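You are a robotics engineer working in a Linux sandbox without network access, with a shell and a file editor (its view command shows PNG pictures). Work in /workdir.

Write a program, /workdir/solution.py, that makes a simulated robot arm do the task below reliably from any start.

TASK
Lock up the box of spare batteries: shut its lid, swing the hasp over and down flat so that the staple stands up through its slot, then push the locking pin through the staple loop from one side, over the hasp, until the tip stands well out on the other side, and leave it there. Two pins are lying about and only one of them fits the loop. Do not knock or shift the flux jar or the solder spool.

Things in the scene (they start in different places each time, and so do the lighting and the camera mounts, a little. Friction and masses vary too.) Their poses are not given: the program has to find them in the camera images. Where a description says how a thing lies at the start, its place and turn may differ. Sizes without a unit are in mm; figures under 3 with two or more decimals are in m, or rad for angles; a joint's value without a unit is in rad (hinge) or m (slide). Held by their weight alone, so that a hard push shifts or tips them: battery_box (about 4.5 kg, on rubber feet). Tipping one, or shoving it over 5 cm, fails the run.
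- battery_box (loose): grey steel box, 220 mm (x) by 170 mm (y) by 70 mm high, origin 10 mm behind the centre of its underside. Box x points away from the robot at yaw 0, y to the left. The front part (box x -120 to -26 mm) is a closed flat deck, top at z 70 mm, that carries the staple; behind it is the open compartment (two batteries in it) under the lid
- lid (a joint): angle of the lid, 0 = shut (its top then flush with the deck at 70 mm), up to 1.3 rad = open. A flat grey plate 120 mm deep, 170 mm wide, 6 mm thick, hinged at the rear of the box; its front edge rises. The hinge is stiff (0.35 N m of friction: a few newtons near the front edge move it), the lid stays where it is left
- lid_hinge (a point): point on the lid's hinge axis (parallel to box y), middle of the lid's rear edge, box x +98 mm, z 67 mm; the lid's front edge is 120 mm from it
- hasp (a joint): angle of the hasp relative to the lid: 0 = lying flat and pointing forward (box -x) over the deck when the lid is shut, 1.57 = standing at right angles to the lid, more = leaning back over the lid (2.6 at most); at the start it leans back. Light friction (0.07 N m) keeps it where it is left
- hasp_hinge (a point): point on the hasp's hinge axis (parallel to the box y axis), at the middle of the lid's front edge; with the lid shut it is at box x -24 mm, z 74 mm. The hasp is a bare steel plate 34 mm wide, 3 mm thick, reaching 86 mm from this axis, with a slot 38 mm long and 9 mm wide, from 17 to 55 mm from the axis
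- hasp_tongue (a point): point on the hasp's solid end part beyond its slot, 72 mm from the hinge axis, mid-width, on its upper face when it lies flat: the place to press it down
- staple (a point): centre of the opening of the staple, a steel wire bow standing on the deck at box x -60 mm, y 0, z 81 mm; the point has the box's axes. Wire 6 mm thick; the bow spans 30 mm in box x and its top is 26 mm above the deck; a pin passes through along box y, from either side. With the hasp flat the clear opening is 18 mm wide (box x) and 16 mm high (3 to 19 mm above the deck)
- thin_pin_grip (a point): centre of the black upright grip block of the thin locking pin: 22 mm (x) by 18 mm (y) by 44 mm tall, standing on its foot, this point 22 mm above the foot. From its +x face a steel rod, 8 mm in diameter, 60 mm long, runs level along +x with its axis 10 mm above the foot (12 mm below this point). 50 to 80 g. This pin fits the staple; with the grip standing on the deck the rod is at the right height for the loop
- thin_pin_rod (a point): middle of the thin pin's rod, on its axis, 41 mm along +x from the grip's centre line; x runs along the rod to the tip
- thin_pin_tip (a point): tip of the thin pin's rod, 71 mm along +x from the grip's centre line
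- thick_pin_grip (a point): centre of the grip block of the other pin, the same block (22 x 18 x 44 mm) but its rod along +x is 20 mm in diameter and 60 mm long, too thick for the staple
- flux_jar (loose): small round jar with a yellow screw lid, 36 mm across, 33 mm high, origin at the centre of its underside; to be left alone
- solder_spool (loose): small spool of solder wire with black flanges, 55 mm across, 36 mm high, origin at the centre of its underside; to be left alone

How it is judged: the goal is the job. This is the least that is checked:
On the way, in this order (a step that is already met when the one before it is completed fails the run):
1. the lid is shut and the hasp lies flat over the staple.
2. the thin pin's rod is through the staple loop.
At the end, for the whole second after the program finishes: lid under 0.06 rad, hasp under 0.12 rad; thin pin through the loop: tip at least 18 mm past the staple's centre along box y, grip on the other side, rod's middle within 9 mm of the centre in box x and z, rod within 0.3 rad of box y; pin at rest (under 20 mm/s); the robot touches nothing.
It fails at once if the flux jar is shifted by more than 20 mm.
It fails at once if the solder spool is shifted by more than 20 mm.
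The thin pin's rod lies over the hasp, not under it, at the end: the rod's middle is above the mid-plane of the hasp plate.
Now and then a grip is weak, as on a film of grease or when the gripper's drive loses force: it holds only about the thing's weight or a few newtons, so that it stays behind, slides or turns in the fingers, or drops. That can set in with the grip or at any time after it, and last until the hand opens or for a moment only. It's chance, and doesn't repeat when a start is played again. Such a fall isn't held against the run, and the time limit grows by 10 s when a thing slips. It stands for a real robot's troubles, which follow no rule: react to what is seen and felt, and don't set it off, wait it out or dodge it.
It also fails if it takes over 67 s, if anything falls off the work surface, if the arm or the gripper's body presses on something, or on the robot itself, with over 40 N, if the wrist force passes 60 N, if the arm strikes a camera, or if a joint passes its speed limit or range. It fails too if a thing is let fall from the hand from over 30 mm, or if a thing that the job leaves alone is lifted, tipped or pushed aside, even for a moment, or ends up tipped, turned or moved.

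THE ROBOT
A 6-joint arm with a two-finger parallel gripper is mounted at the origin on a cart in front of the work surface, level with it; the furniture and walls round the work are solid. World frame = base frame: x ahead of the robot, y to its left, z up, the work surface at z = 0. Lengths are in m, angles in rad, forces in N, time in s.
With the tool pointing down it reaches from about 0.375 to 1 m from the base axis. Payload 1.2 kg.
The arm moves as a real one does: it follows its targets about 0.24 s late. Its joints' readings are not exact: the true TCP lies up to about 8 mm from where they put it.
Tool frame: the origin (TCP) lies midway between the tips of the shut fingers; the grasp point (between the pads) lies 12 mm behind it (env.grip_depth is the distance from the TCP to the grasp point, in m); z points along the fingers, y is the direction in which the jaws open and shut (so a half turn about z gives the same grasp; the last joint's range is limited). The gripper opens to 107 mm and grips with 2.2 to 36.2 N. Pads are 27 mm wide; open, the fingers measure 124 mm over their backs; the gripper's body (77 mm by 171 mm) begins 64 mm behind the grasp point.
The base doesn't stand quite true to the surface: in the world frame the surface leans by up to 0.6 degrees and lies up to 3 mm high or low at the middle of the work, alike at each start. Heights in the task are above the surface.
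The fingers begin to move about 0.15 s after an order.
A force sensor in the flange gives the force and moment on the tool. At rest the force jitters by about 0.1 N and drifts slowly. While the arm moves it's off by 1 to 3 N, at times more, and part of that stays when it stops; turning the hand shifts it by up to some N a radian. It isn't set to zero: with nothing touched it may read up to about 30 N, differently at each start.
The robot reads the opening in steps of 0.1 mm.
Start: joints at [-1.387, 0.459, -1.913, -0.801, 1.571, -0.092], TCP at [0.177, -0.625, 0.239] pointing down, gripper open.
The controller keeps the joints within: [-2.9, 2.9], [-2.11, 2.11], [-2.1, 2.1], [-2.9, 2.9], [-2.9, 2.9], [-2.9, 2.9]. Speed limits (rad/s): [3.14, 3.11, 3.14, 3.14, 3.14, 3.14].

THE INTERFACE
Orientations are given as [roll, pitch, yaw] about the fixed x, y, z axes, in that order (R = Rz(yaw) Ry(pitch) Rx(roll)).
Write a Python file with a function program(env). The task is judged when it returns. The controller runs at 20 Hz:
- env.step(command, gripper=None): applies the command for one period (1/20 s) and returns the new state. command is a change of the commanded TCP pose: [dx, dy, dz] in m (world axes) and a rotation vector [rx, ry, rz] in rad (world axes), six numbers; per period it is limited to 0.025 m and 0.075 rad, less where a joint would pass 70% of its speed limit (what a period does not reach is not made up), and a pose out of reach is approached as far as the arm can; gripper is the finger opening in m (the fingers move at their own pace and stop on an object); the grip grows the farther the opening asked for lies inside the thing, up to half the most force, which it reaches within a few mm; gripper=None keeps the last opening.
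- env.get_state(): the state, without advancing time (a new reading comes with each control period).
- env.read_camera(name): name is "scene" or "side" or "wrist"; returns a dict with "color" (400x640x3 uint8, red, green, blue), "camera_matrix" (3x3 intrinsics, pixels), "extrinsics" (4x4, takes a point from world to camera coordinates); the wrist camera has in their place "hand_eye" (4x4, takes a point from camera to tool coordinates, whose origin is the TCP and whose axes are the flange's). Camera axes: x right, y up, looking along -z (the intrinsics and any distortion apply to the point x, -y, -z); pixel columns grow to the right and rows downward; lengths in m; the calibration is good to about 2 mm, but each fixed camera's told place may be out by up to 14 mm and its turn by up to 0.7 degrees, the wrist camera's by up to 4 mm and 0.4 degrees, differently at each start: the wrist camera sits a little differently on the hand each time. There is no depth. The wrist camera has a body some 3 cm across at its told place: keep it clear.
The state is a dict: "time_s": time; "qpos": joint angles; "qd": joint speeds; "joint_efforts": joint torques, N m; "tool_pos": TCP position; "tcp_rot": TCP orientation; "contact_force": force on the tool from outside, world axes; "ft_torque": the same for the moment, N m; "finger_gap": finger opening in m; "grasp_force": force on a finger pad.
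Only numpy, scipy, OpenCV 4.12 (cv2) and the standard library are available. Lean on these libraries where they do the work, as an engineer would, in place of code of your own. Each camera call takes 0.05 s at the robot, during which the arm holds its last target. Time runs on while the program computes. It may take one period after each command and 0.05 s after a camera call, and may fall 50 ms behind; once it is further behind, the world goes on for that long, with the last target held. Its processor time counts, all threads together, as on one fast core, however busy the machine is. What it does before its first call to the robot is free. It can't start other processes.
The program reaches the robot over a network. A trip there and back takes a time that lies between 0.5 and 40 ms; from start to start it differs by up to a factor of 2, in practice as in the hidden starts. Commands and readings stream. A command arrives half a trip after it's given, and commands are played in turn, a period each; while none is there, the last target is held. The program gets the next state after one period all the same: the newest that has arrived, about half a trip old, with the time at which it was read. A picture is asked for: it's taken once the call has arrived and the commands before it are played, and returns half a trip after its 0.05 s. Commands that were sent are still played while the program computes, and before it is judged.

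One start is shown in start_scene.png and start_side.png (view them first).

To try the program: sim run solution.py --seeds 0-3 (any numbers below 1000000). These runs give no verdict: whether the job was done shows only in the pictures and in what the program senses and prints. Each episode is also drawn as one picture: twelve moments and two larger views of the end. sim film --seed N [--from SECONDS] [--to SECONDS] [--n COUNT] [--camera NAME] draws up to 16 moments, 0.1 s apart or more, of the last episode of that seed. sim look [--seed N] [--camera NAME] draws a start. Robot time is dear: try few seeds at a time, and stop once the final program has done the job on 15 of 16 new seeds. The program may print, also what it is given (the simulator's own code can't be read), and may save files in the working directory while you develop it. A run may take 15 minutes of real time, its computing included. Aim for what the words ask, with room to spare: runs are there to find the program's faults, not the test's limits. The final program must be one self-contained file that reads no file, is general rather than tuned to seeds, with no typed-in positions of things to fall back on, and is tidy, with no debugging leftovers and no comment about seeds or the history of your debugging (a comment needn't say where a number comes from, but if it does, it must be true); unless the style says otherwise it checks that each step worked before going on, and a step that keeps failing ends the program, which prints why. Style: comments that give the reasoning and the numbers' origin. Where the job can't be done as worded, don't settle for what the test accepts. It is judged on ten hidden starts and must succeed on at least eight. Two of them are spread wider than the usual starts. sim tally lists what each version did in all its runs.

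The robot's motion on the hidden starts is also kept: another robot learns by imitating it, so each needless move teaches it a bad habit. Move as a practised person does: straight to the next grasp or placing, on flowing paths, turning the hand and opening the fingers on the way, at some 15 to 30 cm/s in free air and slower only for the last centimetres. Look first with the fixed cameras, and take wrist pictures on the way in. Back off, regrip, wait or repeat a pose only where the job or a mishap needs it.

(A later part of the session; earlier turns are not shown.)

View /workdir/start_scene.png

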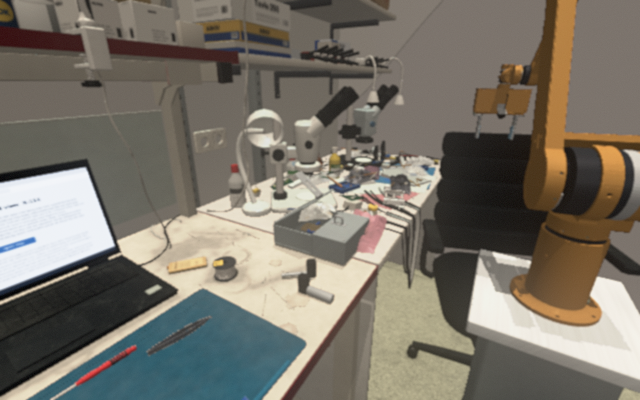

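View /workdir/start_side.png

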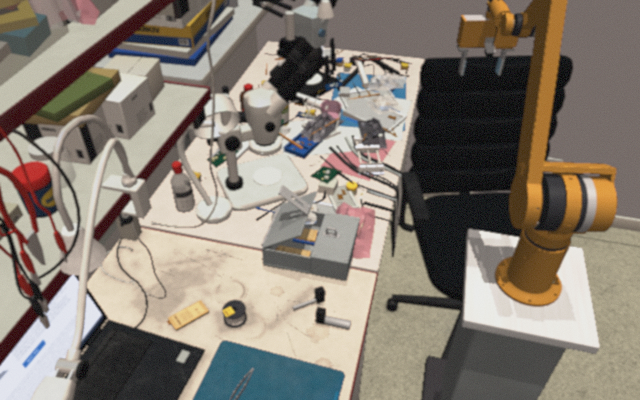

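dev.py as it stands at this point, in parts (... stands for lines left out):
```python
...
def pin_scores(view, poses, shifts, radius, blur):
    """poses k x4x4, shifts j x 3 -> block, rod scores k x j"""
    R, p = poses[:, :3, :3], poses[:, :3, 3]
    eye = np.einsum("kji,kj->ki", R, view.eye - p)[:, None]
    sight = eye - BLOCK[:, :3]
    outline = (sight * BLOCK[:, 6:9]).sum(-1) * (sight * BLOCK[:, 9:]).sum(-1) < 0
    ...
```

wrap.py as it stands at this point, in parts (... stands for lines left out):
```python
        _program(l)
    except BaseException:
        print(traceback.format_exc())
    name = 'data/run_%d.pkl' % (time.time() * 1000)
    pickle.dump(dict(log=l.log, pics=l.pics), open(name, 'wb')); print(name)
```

```bash
cd /workdir; cat > solution.py <<'E'
"""Lock the battery box: shut the lid, lay the hasp over the staple, push the thin pin through.

The fixed cameras find the box and the pins, wrist pictures taken on the way in correct them, and
heights are felt with the force sensor. All finding is done by matching the things' known outlines.

The arm's posture changes once. In the start posture the last link points away from the base, and
the elbow's limit keeps an upright hand 0.62 m out. That suits the lid and the hasp, which can be
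pushed with a leaning hand from behind, but not the pin, which must be picked and steered from above
at about 0.5 m. So on the way to the pin the wrist folds over, to point the link at the base. It
can't be folded from the start: behind the lid it would hit the cord that hangs over the bench.
"""
from collections import deque, namedtuple

import cv2
import numpy as np
from scipy import ndimage, optimize
from scipy.interpolate import CubicSpline
from scipy.spatial.transform import Rotation

cv2.setNumThreads(1)


class Mishap(Exception):
    """A step did not work, and can be tried again."""


class Failed(Exception):
    """The job can't be finished."""


# ---------------------------------------------------------------------------------------- geometry

def rot(axes, angles):
    return Rotation.from_euler(axes, angles).as_matrix()


def frame(R=np.eye(3), p=(0, 0, 0)):
    T = np.eye(4)
    T[:3, :3], T[:3, 3] = R, p
    return T


def planar(x, y, z, yaw):
    return frame(rot("z", yaw), (x, y, z))


def raised(T, dz):
    return frame(p=(0, 0, dz)) @ T


def apply(T, points):
    return np.asarray(points) @ T[:3, :3].T + T[:3, 3]


def difference(a, b):
    """Shift and rotation vector, in world axes, that take pose a to pose b."""
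    return np.r_[b[:3, 3] - a[:3, 3], Rotation.from_matrix(b[:3, :3] @ a[:3, :3].T).as_rotvec()]


def stepped(T, d):
    return frame(Rotation.from_rotvec(d[3:]).as_matrix() @ T[:3, :3], T[:3, 3] + d[:3])


def turned(T, angles, axis=(0, 0, 1)):
    """Copies of a pose, turned about its own origin."""
    poses = np.tile(T, (len(angles), 1, 1))
    poses[:, :3, :3] = Rotation.from_rotvec(np.outer(angles, axis)).as_matrix() @ T[:3, :3]
    return poses


def span(half, step):
    return np.arange(-round(half / step), round(half / step) + 1) * step


def grid(*axes):
    return np.stack(np.meshgrid(*axes, indexing="ij"), -1).reshape(-1, len(axes))


def level_shifts(half, step):
    return grid(span(half, step), span(half, step), [0.0])


def ease(u):
    u = np.clip(u, 0, 1)
    return u * u * (3 - 2 * u)


def line(a, b, count):
    """Rows of [point, direction] along a segment."""
    a, b = np.array(a, float), np.array(b, float)
    u = (np.arange(count)[:, None] + 0.5) / count
    return np.hstack([a + u * (b - a), np.tile((b - a) / np.linalg.norm(b - a), (count, 1))])


def lines_mm(*segments):
    return np.vstack([line(np.array(a) / 1e3, np.array(b) / 1e3, n) for a, b, n in segments])


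def moved(T, edges):
    return np.hstack([apply(T, edges[:, :3]), edges[:, 3:] @ T[:3, :3].T])


# ------------------------------------------------------------- the things, sized as the task gives

DECK, STAPLE_X, HASP_TOP = 0.070, -0.060, 0.073
BLOCK_HALF, ROD_Z, TIP_X = np.array([0.011, 0.009, 0.022]), -0.012, 0.071  # from the grip's centre
THIN, THICK = 0.004, 0.010  # the rods' radii
HASP_REACH = 0.090  # 86 mm and the rolled lip that the pictures show on its end


def lid_frame(lid):
    return frame(rot("y", lid), (0.098, 0, 0.067))


def hasp_frame(lid, hasp):
    return lid_frame(lid) @ frame(rot("y", hasp), (-0.122, 0, 0.007))


def box_edges(eye):
    """The edges of the open box that a far camera, at `eye` in the box's frame, can see."""
    y = np.sign(eye[1]) * 85
    segments = [((-120, -85, 70), (-120, 85, 70), 12), ((-26, -85, 70), (-26, 85, 70), 10),
                ((-120, -y, 70), (-26, -y, 70), 7), ((-120, y, 70), (100, y, 70), 14),
                ((-120, y, 3), (100, y, 3), 16), ((100, y, 3), (100, y, 70), 5),
                ((-120, y, 3), (-120, y, 70), 4)]
    if eye[0] < -0.12:
        segments.append(((-120, -85, 3), (-120, 85, 3), 8))
    return lines_mm(*segments)


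def block_edges():
    """Points on the grip's 12 edges: rows of [point, direction, the two faces' normals]."""
    rows = []
    for axis, count in enumerate((4, 3, 7)):
        first, second = np.delete(np.eye(3), axis, 0)
        for a, b in grid([-1, 1], [-1, 1]):
            middle = (a * first + b * second) * (BLOCK_HALF - 0.0005)  # its edges are rounded
            half = np.eye(3)[axis] * (BLOCK_HALF - 0.001)
            normals = np.tile(np.r_[a * first, b * second], (count, 1))
            rows.append(np.hstack([line(middle - half, middle + half, count), normals]))
    return np.vstack(rows)


BLOCK_EDGES = block_edges()
DECK_EDGES = lines_mm(((-120, -82, 69), (-120, 82, 69), 24), ((-26, -82, 69), (-26, 82, 69), 20),
                      ((-117, -85, 69), (-28, -85, 69), 16), ((-117, 85, 69), (-28, 85, 69), 16))
LID_EDGES = lines_mm(((-120, -85, 1), (0, -85, 1), 14), ((-120, 85, 1), (0, 85, 1), 14),
                     ((-120, -85, 0), (-120, -22, 0), 8), ((-120, 22, 0), (-120, 85, 0), 8))
HASP_EDGES = lines_mm(((-84, -17, -2), (-4, -17, -2), 14), ((-84, 17, -2), (-4, 17, -2), 14),
                      ((-55, -4.5, -2), (-17, -4.5, -2), 6), ((-55, 4.5, -2), (-17, 4.5, -2), 6),
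                      ((-55, -4, -2), (-55, 4, -2), 3), ((-17, -4, -2), (-17, 4, -2), 3),
                      ((-89, -16, 1), (-89, 16, 1), 8))
SHUT_EDGES = np.vstack([DECK_EDGES, moved(lid_frame(0), LID_EDGES), moved(hasp_frame(0, 0), HASP_EDGES)])


# --------------------------------------------------------------------------------------- the robot

DT = 0.05
# Link lengths and the flange's turn, fitted to logged joint angles and TCP poses.
SIDE, SHOULDER, UPPER, FORE, LINK, TOOL = 0.06, 0.2636, 0.5184, 0.3792, 0.1538, 0.2178
FLANGE = np.array([[0, -1, 0], [0, 0, -1], [1, 0, 0.0]])
ELBOW = -2.05  # joint 3's limit is -2.1
PAD, FINGER = 0.0135, 0.0085  # half a pad's width; a finger's thickness
PALM = grid([-0.0385, 0.0385], np.linspace(-0.0855, 0.0855, 9), [-0.076])  # rim of the gripper's body
OPEN = 0.107
FAST, TURN = 0.25, 1.42  # m/s and rad/s in free air; the controller allows 1.5 rad/s
# The fixed furniture (microscope, lamp, hanging cords, shelf), triangulated from the fixed cameras:
# the greatest x at which joint 4 stays clear of it, as a function of y.
ROOM_Y = [-0.20, -0.12, -0.04, 0.09, 0.15, 0.22, 0.28]
ROOM_X = [0.55, 0.585, 0.675, 0.69, 0.735, 0.735, 0.715]
PAST_MICROSCOPE = (0.45, -0.20, 0.285)


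def joints(T, folded):
    """The joint angles for a TCP pose in either posture, and where that puts joint 4."""
    wrist = T[:3, 3] - TOOL * T[:3, 2]
    q1 = np.arctan2(wrist[1], wrist[0]) - np.arcsin(SIDE / np.hypot(*wrist[:2]))
    pitch, q5, spin = Rotation.from_matrix(rot("z", -q1) @ T[:3, :3] @ FLANGE.T).as_euler("YZY")
    if folded:
        pitch, q5, spin = pitch + np.pi, -q5, spin % (2 * np.pi) - np.pi
    pitch %= 2 * np.pi
    r = np.sqrt(wrist[:2] @ wrist[:2] - SIDE ** 2) - LINK * np.sin(pitch)
    z = wrist[2] - SHOULDER - LINK * np.cos(pitch)
    bend = np.arccos(np.clip((r * r + z * z - UPPER ** 2 - FORE ** 2) / (2 * UPPER * FORE), -1, 1))
    q2 = np.arctan2(r, z) - np.arctan2(FORE * np.sin(bend), UPPER + FORE * np.cos(bend))
    return (np.array([q1, q2, -bend, pitch - q2 - bend, q5, -spin]),
            np.array([r * np.cos(q1), r * np.sin(q1), z + SHOULDER]))


def hand(p, heading, lean=0.0, side=0.0):
    """A downward hand. Lean tips the fingers towards the heading, side tips them to its right."""
    return frame(rot("xyz", [np.pi - side, -lean, heading]), p)


def reaching(p, heading, side=0.0, most=0.35):
    """Start posture: the hand at p with the wrist as near the base as the elbow allows.

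    That leans it back no more than it must for near points, and keeps it off the furniture for far ones.
    """
    def slack(lean):
        return joints(hand(p, heading, lean, side), False)[0][2] - ELBOW

    if slack(most) > 0:
        return hand(p, heading, most, side)
    if slack(-1.1) < 0:
        raise Failed("the box is too near the robot's base")
    return hand(p, heading, optimize.brentq(slack, -1.1, most, xtol=1e-3), side)


def tool_pose(state):
    return frame(rot("xyz", state["tcp_rot"]), state["tool_pos"])


class Arm:
    """Streams poses. A lead pose runs from goal to goal, and the arm is sent its mean over 0.25 s,
    which rounds the corners. A generator in `task` gets one slice of computing per period, so
    pictures are worked out while the arm moves."""

    def __init__(self, env):
        self.env, self.state = env, env.get_state()
        self.jaw, self.task, self.folded, self.exact = OPEN, None, False, False
        self.sent = self.pose
        self.halt()
        self.tare()

    @property
    def pose(self):
        return tool_pose(self.state)

    @property
    def force(self):
        return self.state["contact_force"] - self.zero

    def tare(self):
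        self.zero = self.state["contact_force"]

    def halt(self, back=(0, 0, 0)):
        """Stop where the arm is, not where it was sent: the difference would turn into force."""
        self.lead, self.spare = frame(p=back) @ self.pose, DT
        self.recent = deque([self.lead] * 5, maxlen=5)

    def tick(self):
        self.recent.append(self.lead)
        targets = [self.recent[2]] if self.exact else self.recent
        d = np.mean([difference(self.sent, T) for T in targets], 0)
        d /= max(1, np.linalg.norm(d[:3]) / 0.02, np.linalg.norm(d[3:]) / 0.074)
        self.sent = stepped(self.sent, d)
        self.state, self.spare = self.env.step(d, self.jaw), DT
        if self.task and next(self.task, "done") == "done":
            self.task = None

    def move(self, goal, speed=FAST, until=None):
        """Lead to a pose, or to what a function gives at each period. True if `until` stopped it."""
        while True:
            d = difference(self.lead, goal() if callable(goal) else goal)
            need = max(np.linalg.norm(d[:3]) / speed, np.linalg.norm(d[3:]) / TURN)
            if need <= self.spare:
                self.lead, self.spare = stepped(self.lead, d), self.spare - need
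                return False
            self.lead = stepped(self.lead, d * self.spare / need)
            self.tick()
            if until and until():
                return True

    def wait(self, until, limit):
        for _ in range(round(limit / DT)):
            if until():
                return True
            self.tick()
        return until()

    def finish_task(self):
        if not self.wait(lambda: self.task is None, 2.0):
            raise Mishap("the hand did not get to its viewpoint")

    def arrive(self, within):
        def there():
            return np.linalg.norm(self.lead[:3, 3] - self.state["tool_pos"]) < within

        if not self.wait(there, 1.2):
            self.sent = self.pose  # the controller drops what it can't reach, so count afresh
            if not self.wait(there, 1.2):
                raise Mishap("the arm did not reach its goal")

    def press(self, goal, speed, force):
        """Go down until something pushes back; the pose there, or None. Contacts rise by some
        7 to 15 N/mm and the arm takes about 0.13 s to stop, hence speeds of 20 mm/s or less."""
        def touched():
            return self.force[2] > force

        if not (self.move(goal, speed, touched) or self.wait(touched, 0.4)):
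            return None
        self.halt((0, 0, 0.0015))
        return self.pose

    def look(self):
        """A wrist picture. On known edges it proves to be taken 55 ms before the call returns."""
        before = self.state
        shot = self.env.read_camera("wrist")
        self.state = self.env.get_state()
        share = 0.055 / max(self.state["time_s"] - before["time_s"], DT)
        pose = stepped(self.pose, share * difference(self.pose, tool_pose(before)))
        return View(shot, pose, before["finger_gap"])

    def fold_wrist(self, goal):
        """Arc over to a pose in the folded posture, by leading joint 5 through zero.

        At zero joints 4 and 6 are parallel and the controller can't tell them apart. So near it the
        link's pitch is held still, and the poses are sent as they are, not averaged.
        """
        q0, q1 = joints(self.lead, False)[0], joints(goal, True)[0]
        w0, w1 = (np.array([q[1] - q[2] + q[3], q[4], q[5]]) for q in (q0, q1))
        p0, p1 = self.lead[:3, 3], goal[:3, 3]
        steps = np.linspace(0, 1, 121)[1:]
        rolls = w0[1] + steps * (w1[1] - w0[1])
        swings = np.cumsum(ease((np.abs(rolls) - 0.1) / 0.3) * np.where(rolls > 0, 1.4, 1))
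        for u, roll, swing in zip(steps, rolls, swings / swings[-1]):
            pitch, _, spin = w0 + swing * (w1 - w0)
            R = rot("YZY", [pitch, roll, -spin]) @ FLANGE
            # The arc's height clears the box and the pins while the hand is level.
            x, y, z = p0 + [u ** 1.5, u, u] * (p1 - p0) + [0, 0, 0.085 * np.sin(np.pi * u)]
            out, across, up = TOOL * R[:, 2] + [LINK * np.sin(pitch), SIDE, LINK * np.cos(pitch) + SHOULDER]
            nearest = np.sqrt(UPPER ** 2 + FORE ** 2 + 2 * UPPER * FORE * np.cos(ELBOW) - (z - up) ** 2)
            r, bearing = max(np.hypot(x, y), np.hypot(nearest + out, across)), np.arctan2(y, x)
            self.exact = -0.6 < roll < 0.4
            self.move(frame(rot("z", bearing - np.arcsin(across / r)) @ R,
                            (r * np.cos(bearing), r * np.sin(bearing), z)))
        self.folded = True


# ------------------------------------------------------------------------------------------ vision

def sample(image, u, v):
    shape = u.shape + image.shape[2:]
    u, v = (np.asarray(a, np.float32).reshape(-1, a.shape[-1]) for a in (u, v))
    rows = range(0, len(u), 30000)  # remap takes under 32768 rows
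    return np.concatenate([cv2.remap(image, u[i:i + 30000], v[i:i + 30000], cv2.INTER_LINEAR)
                           for i in rows]).reshape(shape)


def hand_parts(gap):
    """Corners of convex pieces that cover what the wrist camera sees of the hand."""
    parts = [grid([-0.04, 0.013], [-0.036 - gap / 2, 0.036 + gap / 2], [-0.076]),
             grid([-0.04, 0.006], [-0.09, 0.09], [-0.076])]
    for sign in (-1, 1):
        across = sign * (gap / 2 + np.array([-0.002, FINGER + 0.003]))
        parts.append(np.vstack([grid([-0.012, 0.012], across, [0.001]), grid([-0.018, 0.018], across, [-0.07])]))
    return parts


class View:
    """A picture made ready for matching. Brightness is taken as its logarithm, so that an edge
    counts the same in shadow as in light."""

    def __init__(self, shot, tool=None, gap=0.0):
        self.K, self.tool, self.fields = np.array(shot["camera_matrix"]), tool, {}
        pose = np.linalg.inv(shot["extrinsics"]) if tool is None else tool @ shot["hand_eye"]
        self.place(pose @ np.diag([1, -1, -1, 1]))
        log = cv2.LUT(shot["color"], np.log(np.arange(256, dtype=np.float32) + 20))
        smooth, mean = cv2.GaussianBlur(log, (0, 0), 0.7), np.full((1, 3), 1 / 3, np.float32)
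        self.grey, self.blue = cv2.transform(log, mean), smooth[..., 2] - smooth[..., 0]
        self.free = np.ones_like(self.grey)
        for part in hand_parts(gap) if tool is not None else []:
            cv2.fillConvexPoly(self.free, cv2.convexHull(self.project(apply(tool, part)).astype(np.int32)), 0)
        gx, gy = (cv2.Sobel(smooth, -1, *order, scale=1 / 8) for order in ((1, 0), (0, 1)))
        xx, yy, xy = (cv2.transform(a, mean) for a in (gx * gx, gy * gy, gx * gy))
        # The gradient's direction as a doubled angle, at full length above 1.5 % a pixel: a faint
        # edge counts as much as a harsh one, and clutter averages to zero.
        weight = self.free / (xx + yy + 0.015 ** 2)
        self.directions = cv2.merge([(xx - yy) * weight, 2 * xy * weight])

    def place(self, pose):
        self.pose, self.eye = pose, pose[:3, 3]
        self.P = self.K @ np.linalg.inv(pose)[:3]

    def project(self, points):
        h = points @ self.P[:, :3].T + self.P[:, 3]
        return h[..., :2] / np.maximum(h[..., 2:], 1e-3)

    def on_level(self, pixel, z):
        ray = self.pose[:3, :3] @ np.linalg.solve(self.K, [*pixel, 1])
        return self.eye + ray * (z - self.eye[2]) / ray[2]

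    def agreement(self, u, v, du, dv, blur):
        """From -1 to 1: how well an edge along (du, dv) at pixel (u, v) agrees with the picture."""
        if blur not in self.fields:
            self.fields[blur] = cv2.GaussianBlur(self.directions, (0, 0), blur)
        f = sample(self.fields[blur], u, v)
        return (f[..., 0] * (dv * dv - du * du) - 2 * f[..., 1] * du * dv) / (du * du + dv * dv + 1e-12)

    def scores(self, edges, places, blur):
        """The edges' mean agreement at each place, a row of [x, y, z, yaw]."""
        c, s, P = np.cos(places[:, 3:]), np.sin(places[:, 3:]), self.P
        M = np.stack([c * P[:, 0] + s * P[:, 1], c * P[:, 1] - s * P[:, 0], 0 * c + P[:, 2],
                      places[:, :3] @ P[:, :3].T + P[:, 3]], -1).astype(np.float32).transpose(1, 0, 2)
        h = M @ np.c_[edges[:, :3], np.ones(len(edges))].T.astype(np.float32)
        d = M[..., :3] @ edges[:, 3:].T.astype(np.float32)
        u, v = h[:2] / np.maximum(h[2], 1e-3)
        return self.agreement(u, v, d[0] - u * d[2], d[1] - v * d[2], blur).mean(1)


def best_place(view, edges, place, xy, z, yaw, blur):
    """The best of a grid round a place; xy, z and yaw are each (half the range, step)."""
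    places = place + grid(span(*xy), span(*xy), span(*z), span(*yaw))
    scores = view.scores(edges, places, blur)
    return places[scores.argmax()], scores.max()


def refine_box(view, edges, place, reach, dz):
    """Coarse to fine in a wrist picture. A generator, which pauses between the stages."""
    place, _ = best_place(view, edges[::2], place, (reach, 0.004), (dz, 0.008), (0.06, 0.03), 2.0)
    yield
    place, _ = best_place(view, edges, place, (0.004, 0.001), (dz, 0.003), (0.02, 0.01), 1.0)
    return best_place(view, edges, place, (0.001, 0.0005), (0.002, 0.001), (0.006, 0.003), 0.6)


def find_box(views):
    """The box's place in each fixed camera, searched for over all the bench within reach."""
    axes = np.arange(0.42, 0.75, 0.012), np.arange(-0.2, 0.3, 0.012), [0.0], span(0.8, 0.08)
    places, total = grid(*axes), 0
    for view in views:
        scores = view.scores(box_edges(view.eye - places.mean(0)[:3])[::2], places, 1.8)
        # The cameras' told poses are out, so they may disagree by a few cells.
        nearby = ndimage.maximum_filter(scores.reshape([len(a) for a in axes]), (3, 5, 1, 1))
        total = total + nearby.ravel() + 0.3 * scores
    rough, found = places[total.argmax()], []
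    for view in views:
        edges = box_edges(apply(np.linalg.inv(planar(*rough)), view.eye))
        place, _ = best_place(view, edges, rough, (0.036, 0.006), (0, 1), (0.12, 0.04), 1.2)
        found.append(best_place(view, edges, place, (0.006, 0.0015), (0, 1), (0.04, 0.01), 0.6))
    if np.mean([score for _, score in found]) < 0.35:  # a true match gives 0.55 to 0.8
        raise Failed("the fixed cameras don't show the box")
    return [place for place, _ in found]


def angle_scores(view, box, edges, frames):
    return np.array([view.scores(moved(T, edges), box[None], 1.0)[0] for T in frames])


def pin_outline(eye, radius):
    """What cameras at `eye` (k x 1 x 3, in the pin's frame) see of the pin's outline: 28 points on the
    grip and 23 on the rod, their directions, a point inside from each, and whether each is in sight."""
    sight = eye - BLOCK_EDGES[:, :3]
    on_rim = (sight * BLOCK_EDGES[:, 6:9]).sum(-1) * (sight * BLOCK_EDGES[:, 9:]).sum(-1) < 0
    keep = np.argsort(~on_rim, 1, kind="stable")[:, :28]
    block = BLOCK_EDGES[keep]
    x_axis, axis = np.array([1.0, 0, 0]), np.array([0, 0, ROD_Z])
    across = np.cross(x_axis, eye - axis)
    across /= np.linalg.norm(across, axis=-1, keepdims=True)
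    along = np.r_[np.tile(np.linspace(0.016, 0.068, 10), 2), [TIP_X] * 3][:, None]
    rod = axis + along * x_axis + radius * np.r_[[1] * 10, [-1] * 10, -0.4, 0, 0.4][:, None] * across
    rod[:, 20:] -= radius * np.sign(eye[..., :1] - TIP_X) * np.cross(across, x_axis)  # the tip's rim
    slabs = (np.array([-BLOCK_HALF, BLOCK_HALF])[:, None, None] - rod) / (eye - rod)
    past_block = np.maximum(slabs.min(0).max(-1), 0) > slabs.max(0).min(-1)
    inside = np.broadcast_to(axis + np.minimum(along, 0.06) * x_axis, rod.shape)
    return (np.hstack([block[..., :3], rod]), np.hstack([block[..., 3:6], np.where(along < TIP_X, x_axis, across)]),
            np.hstack([0 * block[..., :3], inside]), np.hstack([np.take_along_axis(on_rim, keep, 1), past_block]))


def pin_scores(view, poses, shifts, blur, radius=THIN):
    """Scores up to 2, half for the grip and half for the rod, for each pose with each small shift."""
    R, p = poses[:, :3, :3], poses[:, :3, 3]
    points, directions, inside, shown = pin_outline(np.einsum("kji,kj->ki", R, view.eye - p)[:, None], radius)
    uv, ahead, within = (view.project(x @ R.transpose(0, 2, 1) + p[:, None])
                         for x in (points, points + 1e-3 * directions, inside))
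    normal = (ahead - uv)[..., ::-1] * [1, -1] / np.linalg.norm(ahead - uv, axis=-1, keepdims=True)
    normal *= np.sign(((uv - within) * normal).sum(-1, keepdims=True))
    slide = view.project(p.mean(0) + shifts) - view.project(p.mean(0))
    u, v = (np.float32(uv[:, None, :, i]) + np.float32(slide[None, :, None, i]) for i in (0, 1))
    nu, nv = (np.float32((1 + blur) * normal[:, None, :, i]) for i in (0, 1))

    def step_outwards(image, part):
        a, b, da, db = u[..., part], v[..., part], nu[..., part], nv[..., part]
        return sample(image, a + da, b + db) - sample(image, a - da, b - db)

    grip, rod = slice(0, 28), slice(28, None)
    score = view.agreement(u, v, -nv, nu, blur)
    score[..., grip] = (score[..., grip] + np.tanh(step_outwards(view.grey, grip) / 0.4)) / 2  # it is black
    if p[0, 2] < DECK / 2:  # steel is bluer than the bench, which a shadow is not
        score[..., rod] = (score[..., rod] - np.tanh(step_outwards(view.blue, rod) / 0.06)) / 2
    weights = np.hstack([shown[:, s] / np.maximum(shown[:, s].sum(1, keepdims=True), 14) for s in (grip, rod)])
    return (score @ np.float32(weights[..., None]))[..., 0]


def best_pin(view, poses, shifts, blur, radius=THIN):
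    scores = pin_scores(view, poses, shifts, blur, radius)
    k, j = np.unravel_index(scores.argmax(), scores.shape)
    return frame(p=shifts[j]) @ poses[k], scores[k, j]


def along_sight(view, T, dz):
    """The pose moved up by dz without moving in the picture."""
    sight = view.eye - T[:3, 3]
    return frame(p=sight * dz / sight[2]) @ T


def refine_pin(view, pin, reach, dz):
    """A resting pin's pose and score, its height taken from its size in the picture. A generator."""
    pin, _ = best_pin(view, turned(pin, span(0.2, 0.067)), level_shifts(reach, 0.003), 2.5)
    yield
    poses = np.vstack([turned(along_sight(view, pin, z), span(0.04, 0.02)) for z in span(dz, 0.004)])
    pin, _ = best_pin(view, poses, level_shifts(0.003, 0.001), 1.0)
    poses = np.vstack([turned(along_sight(view, pin, z), span(0.01, 0.01)) for z in span(dz / 6, 0.001)])
    return best_pin(view, poses, level_shifts(0.001, 0.0005), 1.0)


def is_thin(view, pin):
    thin, thick = (best_pin(view, turned(pin, span(0.15, 0.05)), level_shifts(0.002, 0.002), 1.0, radius)[1]
                   for radius in (THIN, THICK))
    return thin > thick


def find_thin_pin(views):
    """From the fixed cameras: the three most grip-like dark spots, then the best thin and thick pair."""
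    xs, ys = np.arange(0.36, 0.8, 0.003), np.arange(-0.1, 0.5, 0.003)
    spots, darkness = grid(xs, ys, [BLOCK_HALF[2]]).reshape(len(xs), len(ys), 3), 0
    for view in views:
        side = np.cross([0, 0, 1], view.eye - spots.mean((0, 1)))
        side *= 0.02 / np.linalg.norm(side)
        core = list(np.outer([-0.013, 0, 0.013], [0, 0, 1]))
        ring = [up + sign * side for up in core for sign in (-1, 1)] + [(0, 0, -0.045), (0, 0, 0.045)]
        grey = np.array([sample(view.grey, *view.project(spots + d).transpose(2, 0, 1)) for d in core + ring])
        darkness = darkness + ndimage.maximum_filter(np.tanh((grey[3:] - grey[:3].max(0)) / 0.5).mean(0), 3)
    darkness = ndimage.gaussian_filter(darkness, 1)
    peaks = darkness == ndimage.maximum_filter(darkness, 11)
    headings, shifts, fits = span(np.pi, np.pi / 36), level_shifts(0.008, 0.002), []
    for spot in spots[peaks][np.argsort(-darkness[peaks])[:3]]:
        poses = turned(frame(p=spot), headings)
        thin, thick = (np.array([pin_scores(view, poses, shifts, 0.6, r) for view in views]) for r in (THIN, THICK))
        k = thin.max(2).mean(0).argmax()
        pose = frame(p=shifts[thin[:, k].argmax(1)].mean(0)) @ poses[k]
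        fits.append((pose, thin.max(2).mean(0).max(), thick.max(2).mean(0).max()))
    pairs = [(a[1] + b[2], a[0]) for a in fits for b in fits if a is not b]
    return max(pairs, key=lambda pair: pair[0])[1]


def find_fallen_pin(view, box):
    """The thin pin in a wrist picture, standing or on its side, on the bench or on the box; or None."""
    backdrop = cv2.morphologyEx(view.grey, cv2.MORPH_CLOSE, np.ones((111, 111), np.uint8))
    black = cv2.morphologyEx(np.uint8((backdrop - view.grey > 0.55) & (view.grey < np.median(view.grey) - 0.95)
                                      & (view.free > 0)), cv2.MORPH_OPEN, np.ones((5, 5), np.uint8))
    _, _, stats, centres = cv2.connectedComponentsWithStats(black)
    best_pose, best_score = None, 1.0  # clutter scores up to about 0.9, the pin 1.2 or more
    for pixel, area in zip(centres[1:], stats[1:, cv2.CC_STAT_AREA]):
        x, y, _ = apply(np.linalg.inv(planar(*box)), view.on_level(pixel, box[2] + DECK + 0.01))
        for floor in (0, DECK) if abs(x + 0.01) < 0.11 and abs(y) < 0.09 else (0,):
            spot = view.on_level(pixel, box[2] + floor + 0.015)
            seen_area = area * (np.linalg.norm(view.eye - spot) / view.K[0, 0]) ** 2
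            if not (0.35 < spot[0] < 0.76 and 2e-4 < seen_area < 2e-3):  # the grip's faces: 4 to 10 cm2
                continue
            for roll in (0, -np.pi / 2, np.pi / 2):
                rest = frame(rot("x", roll), view.on_level(pixel, box[2] + floor + BLOCK_HALF[1 if roll else 2]))
                pin, _ = best_pin(view, turned(rest, span(np.pi, 0.1)), level_shifts(0.009, 0.003), 2.5)
                pin, score = best_pin(view, turned(pin, span(0.06, 0.02)), level_shifts(0.003, 0.001), 1.0)
                if score > best_score and is_thin(view, pin):
                    best_pose, best_score = pin, score
    return best_pose


# ----------------------------------------------------------------------------------------- the job

# tool: the hand's pose in the pin's frame; roll: 0 for a standing pin, else which side it lies on;
# side: the sign of box y from which it goes in; width: of the grip between the jaws.
Grasp = namedtuple("Grasp", "tool roll side width")

# Box y of the grip's centre. At the mouth the foot is half on the deck and the tip 11 mm short of
# the wire. At home the tip stands 35 mm out, and a finger still fits between grip and staple.
MOUTH, HOME = 0.085, 0.036
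SQUEEZE = 0.010  # far enough inside the grip for full force; fingers that get there hold nothing


class Job:
    def __init__(self, env):
        self.env = env
        self.survey()
        self.arm = Arm(env)

    @property
    def box_pose(self):
        return planar(*self.box)

    def in_box(self, point):
        return apply(np.linalg.inv(self.box_pose), point)

    def survey(self):
        views = [View(self.env.read_camera(name)) for name in ("side", "scene")]
        places = find_box(views)
        self.box = np.mean(places, 0)
        # The box serves as a landmark: make both cameras agree on it, and keep the pin relative to it.
        for view, place in zip(views, places):
            view.place(self.box_pose @ np.linalg.inv(planar(*place)) @ view.pose)
        self.far_views = [(view, self.box) for view in views]
        self.lid = self.best_angle(self.far_views, LID_EDGES, lid_frame, np.arange(0.1, 1.35, 0.03))
        self.pin_in_box = np.linalg.inv(self.box_pose) @ find_thin_pin(views)

    @staticmethod
    def best_angle(views, edges, frame_at, angles):
        frames = [frame_at(angle) for angle in angles]
        return angles[sum(angle_scores(view, box, edges, frames) for view, box in views).argmax()]

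    def bumped(self):
        """Guards a move: lid and hasp need under 5 N, and the moving sensor is out by up to 3 N more."""
        if np.linalg.norm(self.arm.force) > 16:
            self.arm.halt(0.002 * self.arm.force / np.linalg.norm(self.arm.force))
            raise Mishap("the hand ran into something")

    # ---- lid and hasp

    def close_box(self):
        self.travel()
        for _ in range(3):
            try:
                self.arm.finish_task()
                self.shut_lid()
                self.swing_hasp()
                return
            except Mishap as mishap:
                print("closing the box:", mishap)
                self.look_at_box_again()
        raise Failed("the lid and hasp would not shut")

    def travel(self):
        """One sweep from the start to above the lid, 35 mm over the highest the hasp can stand."""
        arm = self.arm
        heading = arm.state["tcp_rot"][2]
        x = min(apply(lid_frame(self.lid + 0.25), (-0.1, 0, 0.012))[0], 0.04)
        knots = np.array([arm.lead[:3, 3], PAST_MICROSCOPE, apply(self.box_pose, (x, 0.045, 0.25))])
        lengths = np.r_[0, np.cumsum(np.linalg.norm(np.diff(knots, axis=0), axis=1))]
        path, turn = CubicSpline(lengths / lengths[-1], knots, bc_type="natural"), self.box[3] - heading
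        arm.task = self.see_open_box()
        for u in np.linspace(0, 1, 41)[1:]:
            arm.move(reaching(path(u), heading + u * turn, 0.3 * ease((u - 0.8) / 0.2), 0.45 * u * u),
                     0.29 if u < 0.8 else 0.21)

    def see_open_box(self):
        while self.in_box(self.arm.state["tool_pos"])[1] < -0.07:
            yield
        view = self.arm.look()
        self.arm.jaw = 0.0
        yield
        edges = np.vstack([DECK_EDGES, moved(lid_frame(self.lid), LID_EDGES)[::2]])
        box, score = yield from refine_box(view, edges, self.box, 0.032, 0.008)
        self.hasp = 2.3
        if score < 0.3:
            raise Mishap("the wrist camera does not show the box where it should be")
        self.box = box
        yield
        views = self.far_views + [(view, box)] * 2  # the near picture counts double
        self.lid = self.best_angle(views, LID_EDGES, lid_frame, self.lid + span(0.08, 0.02))
        self.hasp = self.best_angle(views, HASP_EDGES, lambda a: hasp_frame(self.lid, a), np.arange(1.5, 2.62, 0.05))

    def look_at_box_again(self):
        arm = self.arm
        arm.task = None
        x, y, _ = self.in_box(arm.lead[:3, 3])
        arm.move(self.at_box((x, y, 0.25)), 0.15)
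        arm.jaw = OPEN
        arm.move(self.at_box((0, -0.03, 0.26)))
        arm.arrive(0.003)
        view = arm.look()
        arm.jaw = 0.0
        self.box, _ = self.work_out(refine_box(view, DECK_EDGES, self.box, 0.04, 0.008))
        views = [(view, self.box)]
        self.lid = self.best_angle(views, LID_EDGES, lid_frame, np.arange(0, 1.32, 0.03))
        self.hasp = self.best_angle(views, HASP_EDGES, lambda a: hasp_frame(self.lid, a), np.arange(0, 2.62, 0.05))
        arm.move(self.at_box((0.02, 0.055, 0.25), 0.3), 0.15)

    @staticmethod
    def work_out(stages):
        """Run a generator to its end without moving, and give its result."""
        try:
            while True:
                next(stages)
        except StopIteration as end:
            return end.value

    def at_box(self, point, side=0.0):
        return reaching(apply(self.box_pose, point), self.box[3], side)

    def on_lid(self, angle):
        """Shut fingers on the lid, 20 mm from its front edge, leaning sideways to pass the hasp."""
        spot, normal = apply(lid_frame(angle), (-0.1, 0.06, 0.003)), lid_frame(angle)[:3, 2]
        R = self.at_box(spot + 0.009 * normal, 0.45)[:3, :2]
        corner = np.abs(self.box_pose[:3, :3] @ normal @ R) @ [PAD, FINGER]
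        return self.at_box(spot + corner * normal, 0.45)

    def shut_lid(self):
        arm = self.arm
        arm.tare()
        arm.move(self.on_lid(self.lid + 0.25), 0.18, self.bumped)
        for angle in np.linspace(self.lid + 0.25, 0.08, 12):
            arm.move(self.on_lid(angle), np.interp(angle, [0.1, 0.4], [0.05, 0.15]), self.bumped)
        arm.tare()
        contact = arm.press(self.on_lid(-0.14), 0.02, 6)
        # A picture gives the height to about 8 mm.
        if contact is None or abs(contact[2, 3] - self.on_lid(0)[2, 3]) > 0.011:
            raise Mishap("the lid did not stop level with the deck")
        self.box = self.box + [0, 0, contact[2, 3] - self.on_lid(0)[2, 3], 0]
        self.lid = 0.0

    def on_hasp(self, angle, y=0.0, side=0.0):
        """Fingers behind the hasp. While it leans back on them they push its lip, 28 mm above their
        tips; after that the tips push the plate, and end on both sides of the staple."""
        radius = 0.045 + (HASP_REACH - 0.028 - 0.045) * ease(angle / 1.5)
        finger = np.pi / 2
        for _ in range(3):  # the place and the lean depend on each other
            face = min(angle, finger)
            point = (apply(hasp_frame(0, angle), (-radius - 0.028, y, HASP_TOP - 0.074))
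                     + rot("y", face) @ (0.028, 0, PAD * abs(np.cos(finger - face))))
            finger = np.arccos(self.box_pose[:3, 0] @ self.at_box(point)[:3, 2])
        return self.at_box(point, side)

    def swing_hasp(self):
        arm = self.arm
        start = min(self.hasp + 0.3, 2.75)  # the angle is seen to about 0.15 rad
        arm.tare()
        arm.move(raised(arm.lead, 0.012), 0.15)
        arm.jaw = 0.026  # both fingers on the 34 mm plate, and 10 mm to spare on each side of the wire
        self.pin = self.box_pose @ self.pin_in_box
        arm.task = self.choose_grasp()
        arm.move(self.on_hasp(start, 0.06, 0.35), 0.18, self.bumped)
        arm.tare()
        arm.move(self.on_hasp(start), 0.16, self.bumped)
        for angle in np.linspace(start, 0.1, 20):
            arm.move(self.on_hasp(angle), np.interp(angle, [0.1, 0.7], [0.05, 0.17]), self.bumped)
        arm.tare()
        flat = self.on_hasp(0)
        contact = arm.press(raised(flat, -0.008), 0.018, 4)
        if contact is None or abs(contact[2, 3] - flat[2, 3]) > 0.005:
            raise Mishap("the hasp did not stop level with the deck")
        arm.finish_task()
        arm.move(raised(arm.lead, 0.04), 0.16)
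        if not self.hasp_is_flat(arm.look()):
            raise Mishap("the hasp is still up")

    def hasp_is_flat(self, view):
        angles = np.arange(0, 2.62, 0.1)
        scores = angle_scores(view, self.box, HASP_EDGES, [hasp_frame(0, a) for a in angles])
        return scores[angles > 0.25].max() < max(scores[0] + 0.15, 0.35)

    # ---- the pin

    def seat(self, y, z, grasp=None):
        """The hand's pose that has the rod in line with the loop, the grip y from it and z over the deck."""
        grasp = grasp or self.grasp
        R = rot("x", grasp.roll)
        rest = frame(R, (0, -ROD_Z * R[1, 2], BLOCK_HALF[1 if grasp.roll else 2]))
        return self.box_pose @ planar(STAPLE_X, grasp.side * y, DECK + z, -grasp.side * np.pi / 2) @ rest @ grasp.tool

    @staticmethod
    def carry_height(grasp):
        """Over the deck; from the far side the pin must pass the staple too, which is 26 mm high."""
        return 0.025 if grasp.side > 0 else 0.04

    def strain(self, T):
        """By how much a folded pose passes the joint limits or comes too near things, and its joint 6."""
        q, (x, y, z) = joints(T, True)
        limits = max(0, ELBOW - q[2]) + max(0, q[3] - 2.82) + max(0, abs(q[5]) - 2.8)
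        furniture = x - np.interp(y, ROOM_Y, ROOM_X) + np.clip(z - 0.35, 0, 0.05) * (y > 0.05)  # the shelf
        palm = self.in_box(apply(T, PALM))
        over_box = (np.abs(palm[:, :2] + [0.01, 0]) < [0.12, 0.095]).all(1)
        over_staple = (np.abs(palm[:, :2] - [STAPLE_X, 0]) < [0.035, 0.025]).all(1)
        low = (0.055 + 0.025 * over_box + 0.026 * over_staple - palm[:, 2]).max()  # 10 mm over what is there
        return limits + 4 * (max(0, furniture) + max(0, low)), q[5]

    def hover_height(self):
        return 0.06 if self.in_box(self.pin[:3, 3])[2] > DECK / 2 else 0.09

    def threaded_from(self, pin):
        """The side from which the pin is already in the loop, or 0, and how far its tip stands out."""
        grip, tip = self.in_box(apply(pin, [(0, 0, ROD_Z), (TIP_X, 0, ROD_Z)]))
        side = np.sign(grip[1])
        if abs(grip[1] - tip[1]) < TIP_X * np.cos(0.3) or side * tip[1] > 0.004:
            return 0, 0.0
        x, _, z = grip + (tip - grip) * grip[1] / (grip[1] - tip[1])
        return (side, -side * tip[1]) if abs(x - STAPLE_X) < 0.008 and abs(z - 0.081) < 0.009 else (0, 0.0)

    def choose_grasp(self):
        """The least lean and turning that suit both the pick and the push. A generator.

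        Jaws along the rod are best: the pads hold the rod level and push it without friction. With the
        jaws across it, the rod should point to the camera's side, to be seen.
        """
        roll = np.round(np.arctan2(self.pin[2, 1], self.pin[2, 2]) / (np.pi / 2)) * np.pi / 2
        threaded, _ = self.threaded_from(self.pin)
        now = joints(self.arm.lead, True)[0][5] if self.arm.folded else 1.0  # folding turns joint 6 this way
        options = []
        for quarter, penalty in ((-1, 0), (1, 0), (0, 1.0), (2, 3.0)):
            along_rod = quarter % 2
            for lean in span(0.6, 0.1):
                if roll:  # fingertips 3 mm off the ground, and beside the rod
                    tcp = (0, -0.01 * np.sign(roll) * along_rod, 0.003 + PAD * abs(np.sin(lean)) - BLOCK_HALF[1])
                    tool = frame(rot("x", -roll)) @ hand(tcp, quarter * np.pi / 2, lean)
                else:  # fingertips 11 mm above the rod
                    tool = hand((0, 0, 0.012), quarter * np.pi / 2, lean) @ frame(p=(0, 0, 0.009))
                width = 2 * BLOCK_HALF[0 if along_rod else 2 if roll else 1]
                for side in (threaded,) if threaded else (1, -1):
                    grasp = Grasp(tool, roll, side, width)
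                    cost = penalty + 2 * abs(lean) + 0.7 * (side < 0) + 2 * (bool(roll) and along_rod)
                    if options and cost > min(option[0] for option in options):
                        continue
                    pick, over = self.pin @ tool, self.seat(MOUTH, self.carry_height(grasp), grasp)
                    lifted = raised(pick, over[2, 3] - pick[2, 3])
                    carry = [stepped(lifted, u * difference(lifted, over)) for u in (0, 0.33, 0.67, 1)]
                    poses = [pick, raised(pick, self.hover_height()), *carry, self.seat(HOME, 0, grasp)]
                    strain, q6 = np.array([self.strain(T) for T in poses]).T
                    turns = np.abs([q6[0] - q6[-1], q6[0] - now])
                    wraps = turns[0] > 3 or (self.arm.folded and turns[1] > 3)  # past joint 6's end stop
                    options.append((cost + turns @ [0.7, 0.2] + 50 * (strain.max() + wraps), strain.max() + wraps, grasp))
            yield
        _, strain, self.grasp = min(options, key=lambda option: option[0])
        if strain > 0.08:  # 20 mm: more than the margins allowed for
            raise Failed("the pin lies where the hand can't take it safely")

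    def lock(self):
        for _ in range(5):
            try:
                self.pick()
                self.insert()
                return
            except Mishap as mishap:
                print("placing the pin:", mishap)
            if self.arm.state["time_s"] > 60:
                break
            self.find_pin_again()
        raise Failed("the pin would not go through the staple")

    def see_pin(self):
        arm = self.arm
        while not arm.folded or np.linalg.norm(
                difference(arm.pose, self.pin @ self.grasp.tool) * [1, 1, 0, 0.15, 0.15, 0.15]) > 0.03:
            yield
        view = arm.look()
        yield
        pin, score = yield from refine_pin(view, self.pin, 0.024, 0.012)
        if score < 0.9 or not is_thin(view, pin):
            raise Mishap("the thin pin is not where it was seen")
        self.pin = pin

    def pick(self):
        arm = self.arm

        def above(dz):
            return lambda: raised(self.pin @ self.grasp.tool, dz)

        arm.jaw, arm.task = self.grasp.width + 0.022, self.see_pin()
        if arm.folded:
            arm.move(raised(above(0)(), max(self.hover_height(), 0.115 - above(0)()[2, 3])))
        else:
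            arm.fold_wrist(above(self.hover_height())())
        arm.move(above(0.032), 0.12)
        arm.finish_task()
        arm.move(above(0.028), 0.1)
        arm.tare()
        if self.grasp.roll:  # the fingertips may meet the ground
            arm.move(above(0.008), 0.06, self.bumped)
            arm.press(above(0), 0.018, 4)
        else:
            arm.move(above(0), 0.09, self.bumped)
        arm.arrive(0.005)
        arm.jaw = SQUEEZE
        arm.wait(lambda: arm.state["grasp_force"] > 8, 0.6)
        if abs(arm.state["finger_gap"] - self.grasp.width) > 0.003:
            raise Mishap("the fingers did not close on the grip")
        self.picked_at = arm.lead

    def holding(self):
        """Guards a move with the pin."""
        if self.arm.state["finger_gap"] < SQUEEZE + 0.002:
            self.arm.halt()
            raise Mishap("the pin slipped out")
        self.bumped()

    def see_held(self, view):
        """Correct the grasp from a picture. The pads leave the pin free only to slide on them and to turn
        about the jaws' axis; the small shift along that axis is the camera's own error."""
        pin, axes = view.tool @ np.linalg.inv(self.grasp.tool), view.tool[:3, :3]
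        fine = grid(span(0.001, 0.0005), span(0.001, 0.0005), [0]) @ axes.T
        shifts = grid(span(0.012, 0.0015), span(0.0045, 0.0015), [0]) @ axes.T
        steady, score = best_pin(view, best_pin(view, pin[None], shifts, 1.5)[0][None], fine, 1.0)
        yield
        poses = np.vstack([turned(along_sight(view, pin, -dz), span(0.75, 0.15), axes[:, 1]) for dz in (0, 0.008, 0.016)])
        slid, _ = best_pin(view, poses, grid(span(0.015, 0.002), span(0.003, 0.003), [0]) @ axes.T, 1.5)
        yield
        poses = np.vstack([turned(along_sight(view, slid, dz), span(0.09, 0.03), axes[:, 1]) for dz in span(0.004, 0.002)])
        slid, slid_score = best_pin(view, poses, 2 * fine, 1.0)
        pin, score = (slid, slid_score) if slid_score > score + 0.15 else (steady, score)
        grasp = self.grasp._replace(tool=np.linalg.inv(pin) @ view.tool)
        if score < 0.3 or self.strain(self.seat(HOME, 0, grasp))[0] > 0.08:
            raise Mishap("the pin has turned in the fingers")
        self.grasp = grasp

    def see_shut_box(self, view, reach):
        box, score = yield from refine_box(view, SHUT_EDGES, self.box, reach, reach / 2)
        if score < 0.2:
            raise Mishap("the wrist camera does not show the staple")
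        self.box = box

    def watch_carry(self):
        arm = self.arm
        while arm.state["tool_pos"][2] < self.picked_at[2, 3] + 0.015:
            yield
        view = arm.look()
        yield
        yield from self.see_held(view)
        while np.linalg.norm(difference(arm.pose, self.seat(MOUTH, 0)) * [1, 1, 0, 0.15, 0.15, 0.15]) > 0.04:
            yield
        view = arm.look()
        yield
        yield from self.see_shut_box(view, 0.02)  # the joints' errors differ in the folded posture
        yield from self.see_held(view)

    def carry(self):
        arm = self.arm
        height = self.carry_height(self.grasp)
        arm.task = self.watch_carry()
        arm.tare()
        arm.move(raised(arm.lead, max(0.03, self.seat(MOUTH, height)[2, 3] - arm.lead[2, 3])), 0.18, self.holding)
        arm.move(lambda: self.seat(MOUTH + 0.004, height), 0.22, self.holding)
        arm.move(lambda: self.seat(MOUTH + 0.004, 0.014), 0.05, self.holding)
        arm.wait(lambda: self.holding() or arm.task is None, 2.0)
        arm.finish_task()
        arm.move(self.seat(MOUTH, 0.006), 0.05, self.holding)

    def line_up(self):
        """Stand the pin on the deck, which sets the rod's height, and see rod and staple in one picture,
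        so that the camera's errors cancel."""
        arm = self.arm
        arm.tare()
        contact = arm.press(self.seat(MOUTH, -0.009), 0.015, 2.5)
        view = arm.look()
        self.holding()
        if contact is not None:
            pin = view.tool @ np.linalg.inv(self.grasp.tool)
            pin = along_sight(view, pin, self.seat(MOUTH, 0)[2, 3] - contact[2, 3])
            self.grasp = self.grasp._replace(tool=np.linalg.inv(pin) @ view.tool)
        height = self.box[2]
        arm.tick()
        self.work_out(self.see_shut_box(view, 0.004))
        self.box[2] = height
        arm.tick()
        self.work_out(self.see_held(view))

    def push(self):
        """Slide the pin home, its foot just off the deck; slowly until the tip is in the loop."""
        arm = self.arm
        home = HOME + 0.004 * bool(self.grasp.roll)  # low fingers need room beside the hasp
        inward = -self.grasp.side * self.box_pose[:3, 1]

        def blocked():
            self.holding()
            return -arm.force @ inward > 4

        arm.tare()
        reached = abs(self.in_box((arm.lead @ np.linalg.inv(self.grasp.tool))[:3, 3])[1])
        for y, speed in ((MOUTH - 0.004, 0.03), (0.058, 0.028), (home, 0.06)):
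            if y < reached and arm.move(self.seat(y, 0.0012), speed, blocked):
                break
        else:
            if not arm.wait(lambda: blocked() or np.linalg.norm(difference(arm.pose, arm.lead)[:3]) < 0.003, 1.0) or not blocked():
                return True
        arm.halt(-0.003 * inward)
        return False

    def insert(self):
        arm = self.arm
        if not self.threaded_from(self.pin)[0]:
            self.carry()
            self.line_up()
        for _ in range(2):
            if self.push():
                break
            print("placing the pin: the rod met the staple")
            arm.move(self.seat(MOUTH, 0.003), 0.06, self.holding)
            self.line_up()
        else:
            raise Mishap("the rod does not find the loop")
        self.pin = arm.lead @ np.linalg.inv(self.grasp.tool)
        self.let_go(0.007)
        self.check_locked()

    def let_go(self, room):
        arm = self.arm
        arm.jaw = arm.state["finger_gap"] + room
        arm.wait(lambda: arm.state["finger_gap"] > arm.jaw - 0.002, 0.6)
        arm.move(raised(arm.lead, 0.05), 0.15)

    def check_locked(self):
        self.arm.arrive(0.008)
        view = self.arm.look()
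        self.work_out(self.see_shut_box(view, 0.004))
        pin, score = self.work_out(refine_pin(view, self.pin, 0.012, 0.004))
        side, tip_out = self.threaded_from(pin)
        if score < 0.7 or not side or tip_out < 0.025:
            raise Mishap("the pin does not stand well through the loop")
        if not self.hasp_is_flat(view):
            raise Failed("the pin is in, but the hasp is not under it")
        print(f"locked: the tip stands {1000 * tip_out:.0f} mm past the staple")

    def find_pin_again(self):
        """Put down what is still held, then look: first from here, then over the bench and the box."""
        arm = self.arm
        arm.task = None
        if arm.jaw == SQUEEZE:
            self.put_down()
        arm.move(raised(arm.lead, max(0, 0.125 - arm.lead[2, 3])), 0.18)
        arm.jaw = OPEN
        for y in (None, self.box[1] + 0.17, self.box[1], self.box[1] + 0.28):
            if y is not None:  # near the bench's edge, where the folded wrist is clear of the furniture
                arm.move(hand((0.46, y, 0.17), np.pi, -0.2))
            arm.arrive(0.003)
            arm.wait(lambda: arm.state["finger_gap"] > OPEN - 0.005, 0.8)
            pin = find_fallen_pin(arm.look(), self.box)
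            if pin is not None:
                self.pin = pin
                self.work_out(self.choose_grasp())
                return
        raise Failed("the thin pin is not to be seen, standing or on its side, on the bench or the box")

    def put_down(self):
        """A badly held pin goes back to where it was taken from, as that place is known to be free."""
        arm = self.arm

        def empty():
            return arm.state["finger_gap"] < SQUEEZE + 0.002

        if empty():
            return
        arm.halt()
        pin = arm.pose @ np.linalg.inv(self.grasp.tool)
        if abs(arm.pose[2, 3] - (self.pin @ self.grasp.tool)[2, 3]) > 0.004 and not self.threaded_from(pin)[0]:
            if np.hypot(*difference(arm.lead, self.picked_at)[:2]) > 0.02:
                top = self.seat(MOUTH, self.carry_height(self.grasp) + 0.015)[2, 3]
                for T in (arm.lead, self.picked_at):
                    if arm.move(raised(T, top - T[2, 3]), 0.15, empty):
                        return
            arm.move(raised(self.picked_at, 0.04), 0.1, empty)
            arm.tare()
            arm.press(self.picked_at, 0.02, 3)
        self.let_go(0.012)


def program(env):
    try:
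        job = Job(env)
        job.close_box()
        job.lock()
    except (Failed, Mishap) as reason:
        print("stopped:", reason)
E
cat > wrap.py <<'E'

_program = program
def program(env):
    import pickle, time, traceback, inspect
    np.set_printoptions(suppress=True, precision=4, linewidth=170)
    class L:
        grip_depth = env.grip_depth
        log, pics, marks = [], [], []
        def get_state(s): return env.get_state()
        def step(s, d, g=None):
            st = env.step(d, g); s.log.append((np.array(d), g, st)); return st
        def read_camera(s, n):
            a = env.get_state(); c = env.read_camera(n); s.pics.append((n, a, env.get_state(), c)); return c
    l = L(); G = globals(); jobs = []
    def now(): return l.log[-1][2]['time_s'] if l.log else 0
    def short(r):
        if isinstance(r, tuple): return ' '.join(short(x) for x in r)
        if isinstance(r, np.ndarray) and r.shape == (4, 4): return str(np.r_[r[:3, 3], Rotation.from_matrix(r[:3, :3]).as_euler('xyz')].round(3))
        return str(np.round(r, 4)) if r is not None else ''
    def snap(name):
        j = jobs[0] if jobs else None
        if j: l.marks.append((name, now(), len(l.pics), {k: (tuple(v) if k == 'grasp' else np.copy(v)) for k, v in vars(j).items() if k in ('box', 'lid', 'hasp', 'pin', 'grasp')}))
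    def patch(owner, name, extra=None):
        f = G[name] if owner is None else getattr(owner, name)
        def done(a, r):
            if owner is Job and not jobs: jobs.append(a[0])
            snap(name); print('%5.2f' % now(), name, short(r), extra(a[0]) if extra else '')
        if inspect.isgeneratorfunction(f):
            def w(*a):
                r = yield from f(*a); done(a, r); return r
        else:
            def w(*a):
                r = f(*a); done(a, r); return r
        if owner is None: G[name] = w
        else: setattr(owner, name, w)
    for n in ('refine_box', 'refine_pin', 'find_fallen_pin'): patch(None, n)
    patch(Job, 'survey', lambda j: (j.box, j.lid, short(j.box_pose @ j.pin_in_box)))
    patch(Job, 'see_open_box', lambda j: 'lid %.2f hasp %.2f' % (j.lid, j.hasp))
    patch(Job, 'shut_lid', lambda j: j.box[2].round(4))
    patch(Job, 'swing_hasp', lambda j: ''); patch(Job, 'see_pin'); patch(Job, 'pick', lambda j: (j.arm.state['finger_gap'], j.arm.state['grasp_force']))
    for n in ('choose_grasp', 'see_held'): patch(Job, n, lambda j: (short(j.grasp.tool), j.grasp.side))
    patch(Job, 'line_up'); patch(Job, 'push'); patch(Job, 'check_locked')
    if 'HOOK' in G: HOOK(G, l, jobs)
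    try:
        _program(l)
    except BaseException:
        print(traceback.format_exc())
    name = 'data/run_%d.pkl' % (time.time() * 1000)
    pickle.dump(dict(log=l.log, pics=l.pics, marks=l.marks), open(name, 'wb')); print(name)
E
cat solution.py wrap.py > dev.py
python3 - <<'E'
s=open('mock.py').read()
a=s.index("        def see_open_box");b=s.index("    worst={}")
s=s[:a]+'''        def see_open_box(s): yield
        def see_pin(s): yield
        def watch_carry(s): yield
        def see_held(s,v): yield
        def see_shut_box(s,v,r): yield
        def hasp_is_flat(s,v): return True
        def check_locked(s): s.arm.arrive(.008)
        def line_up(s): s.arm.move(s.seat(MOUTH,0),.015)
        def holding(s): e.w=s.grasp.width
        def pick(s): e.w=s.grasp.width;Job.pick(s)
    Arm.look=lambda s:None
    def press(s,goal,speed,force):
        g=stepped(s.lead,.37*difference(s.lead,goal));s.move(g,speed);s.wait(lambda:False,.3);return g
    Arm.press=press
    j=J(e);lid,hasp=j.lid,j.hasp;info='%.2f %.2f'%(lid,hasp);times=[]
    try:
        for ph in('travel','shut_lid','swing_hasp','pick','insert'): e.phase=ph;getattr(j,ph)();times.append(round(e.t,1))
    except Exception as x: print(seed,repr(x),j.box.round(2),j.pin[:2,3].round(2),np.arctan2(j.pin[1,0],j.pin[0,0]));return
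'''+s[b:]
s=s.replace(";lid,hasp=j.lid,j.hasp\n    for","\n    for").replace("'close_hasp'","'swing_hasp'").replace("max(s.g,.022)","max(s.g,s.w)").replace("s.phase='';","s.phase='';s.w=0")
a=s.index("    g=[l for");b=s.index("if __name__")
s=s[:a]+'''    P=j.box_pose@j.pin_in_box;E=Rotation.from_matrix(j.grasp.tool[:3,:3]).as_euler('xyz')
    print(seed,j.box.round(2),info,P[:2,3].round(2),'%.1f'%np.arctan2(P[1,0],P[0,0]),'k %d lean %.1f side %d'%(round(E[2]/1.57),E[1],j.grasp.side),times,{k:(round(float(v),3),p[:5]) for k,(v,p) in worst.items() if v<.015})
'''+s[b:]
s=s.replace('j.B','j.box_pose').replace('s.B','s.box_pose').replace('from dev import *\nimport dev\nD=dev.FLANGE','from solution import *')
open('mock.py','w').write(s)
E
OMP_NUM_THREADS=1 python3 mock.py 0 60 | sort -n
```

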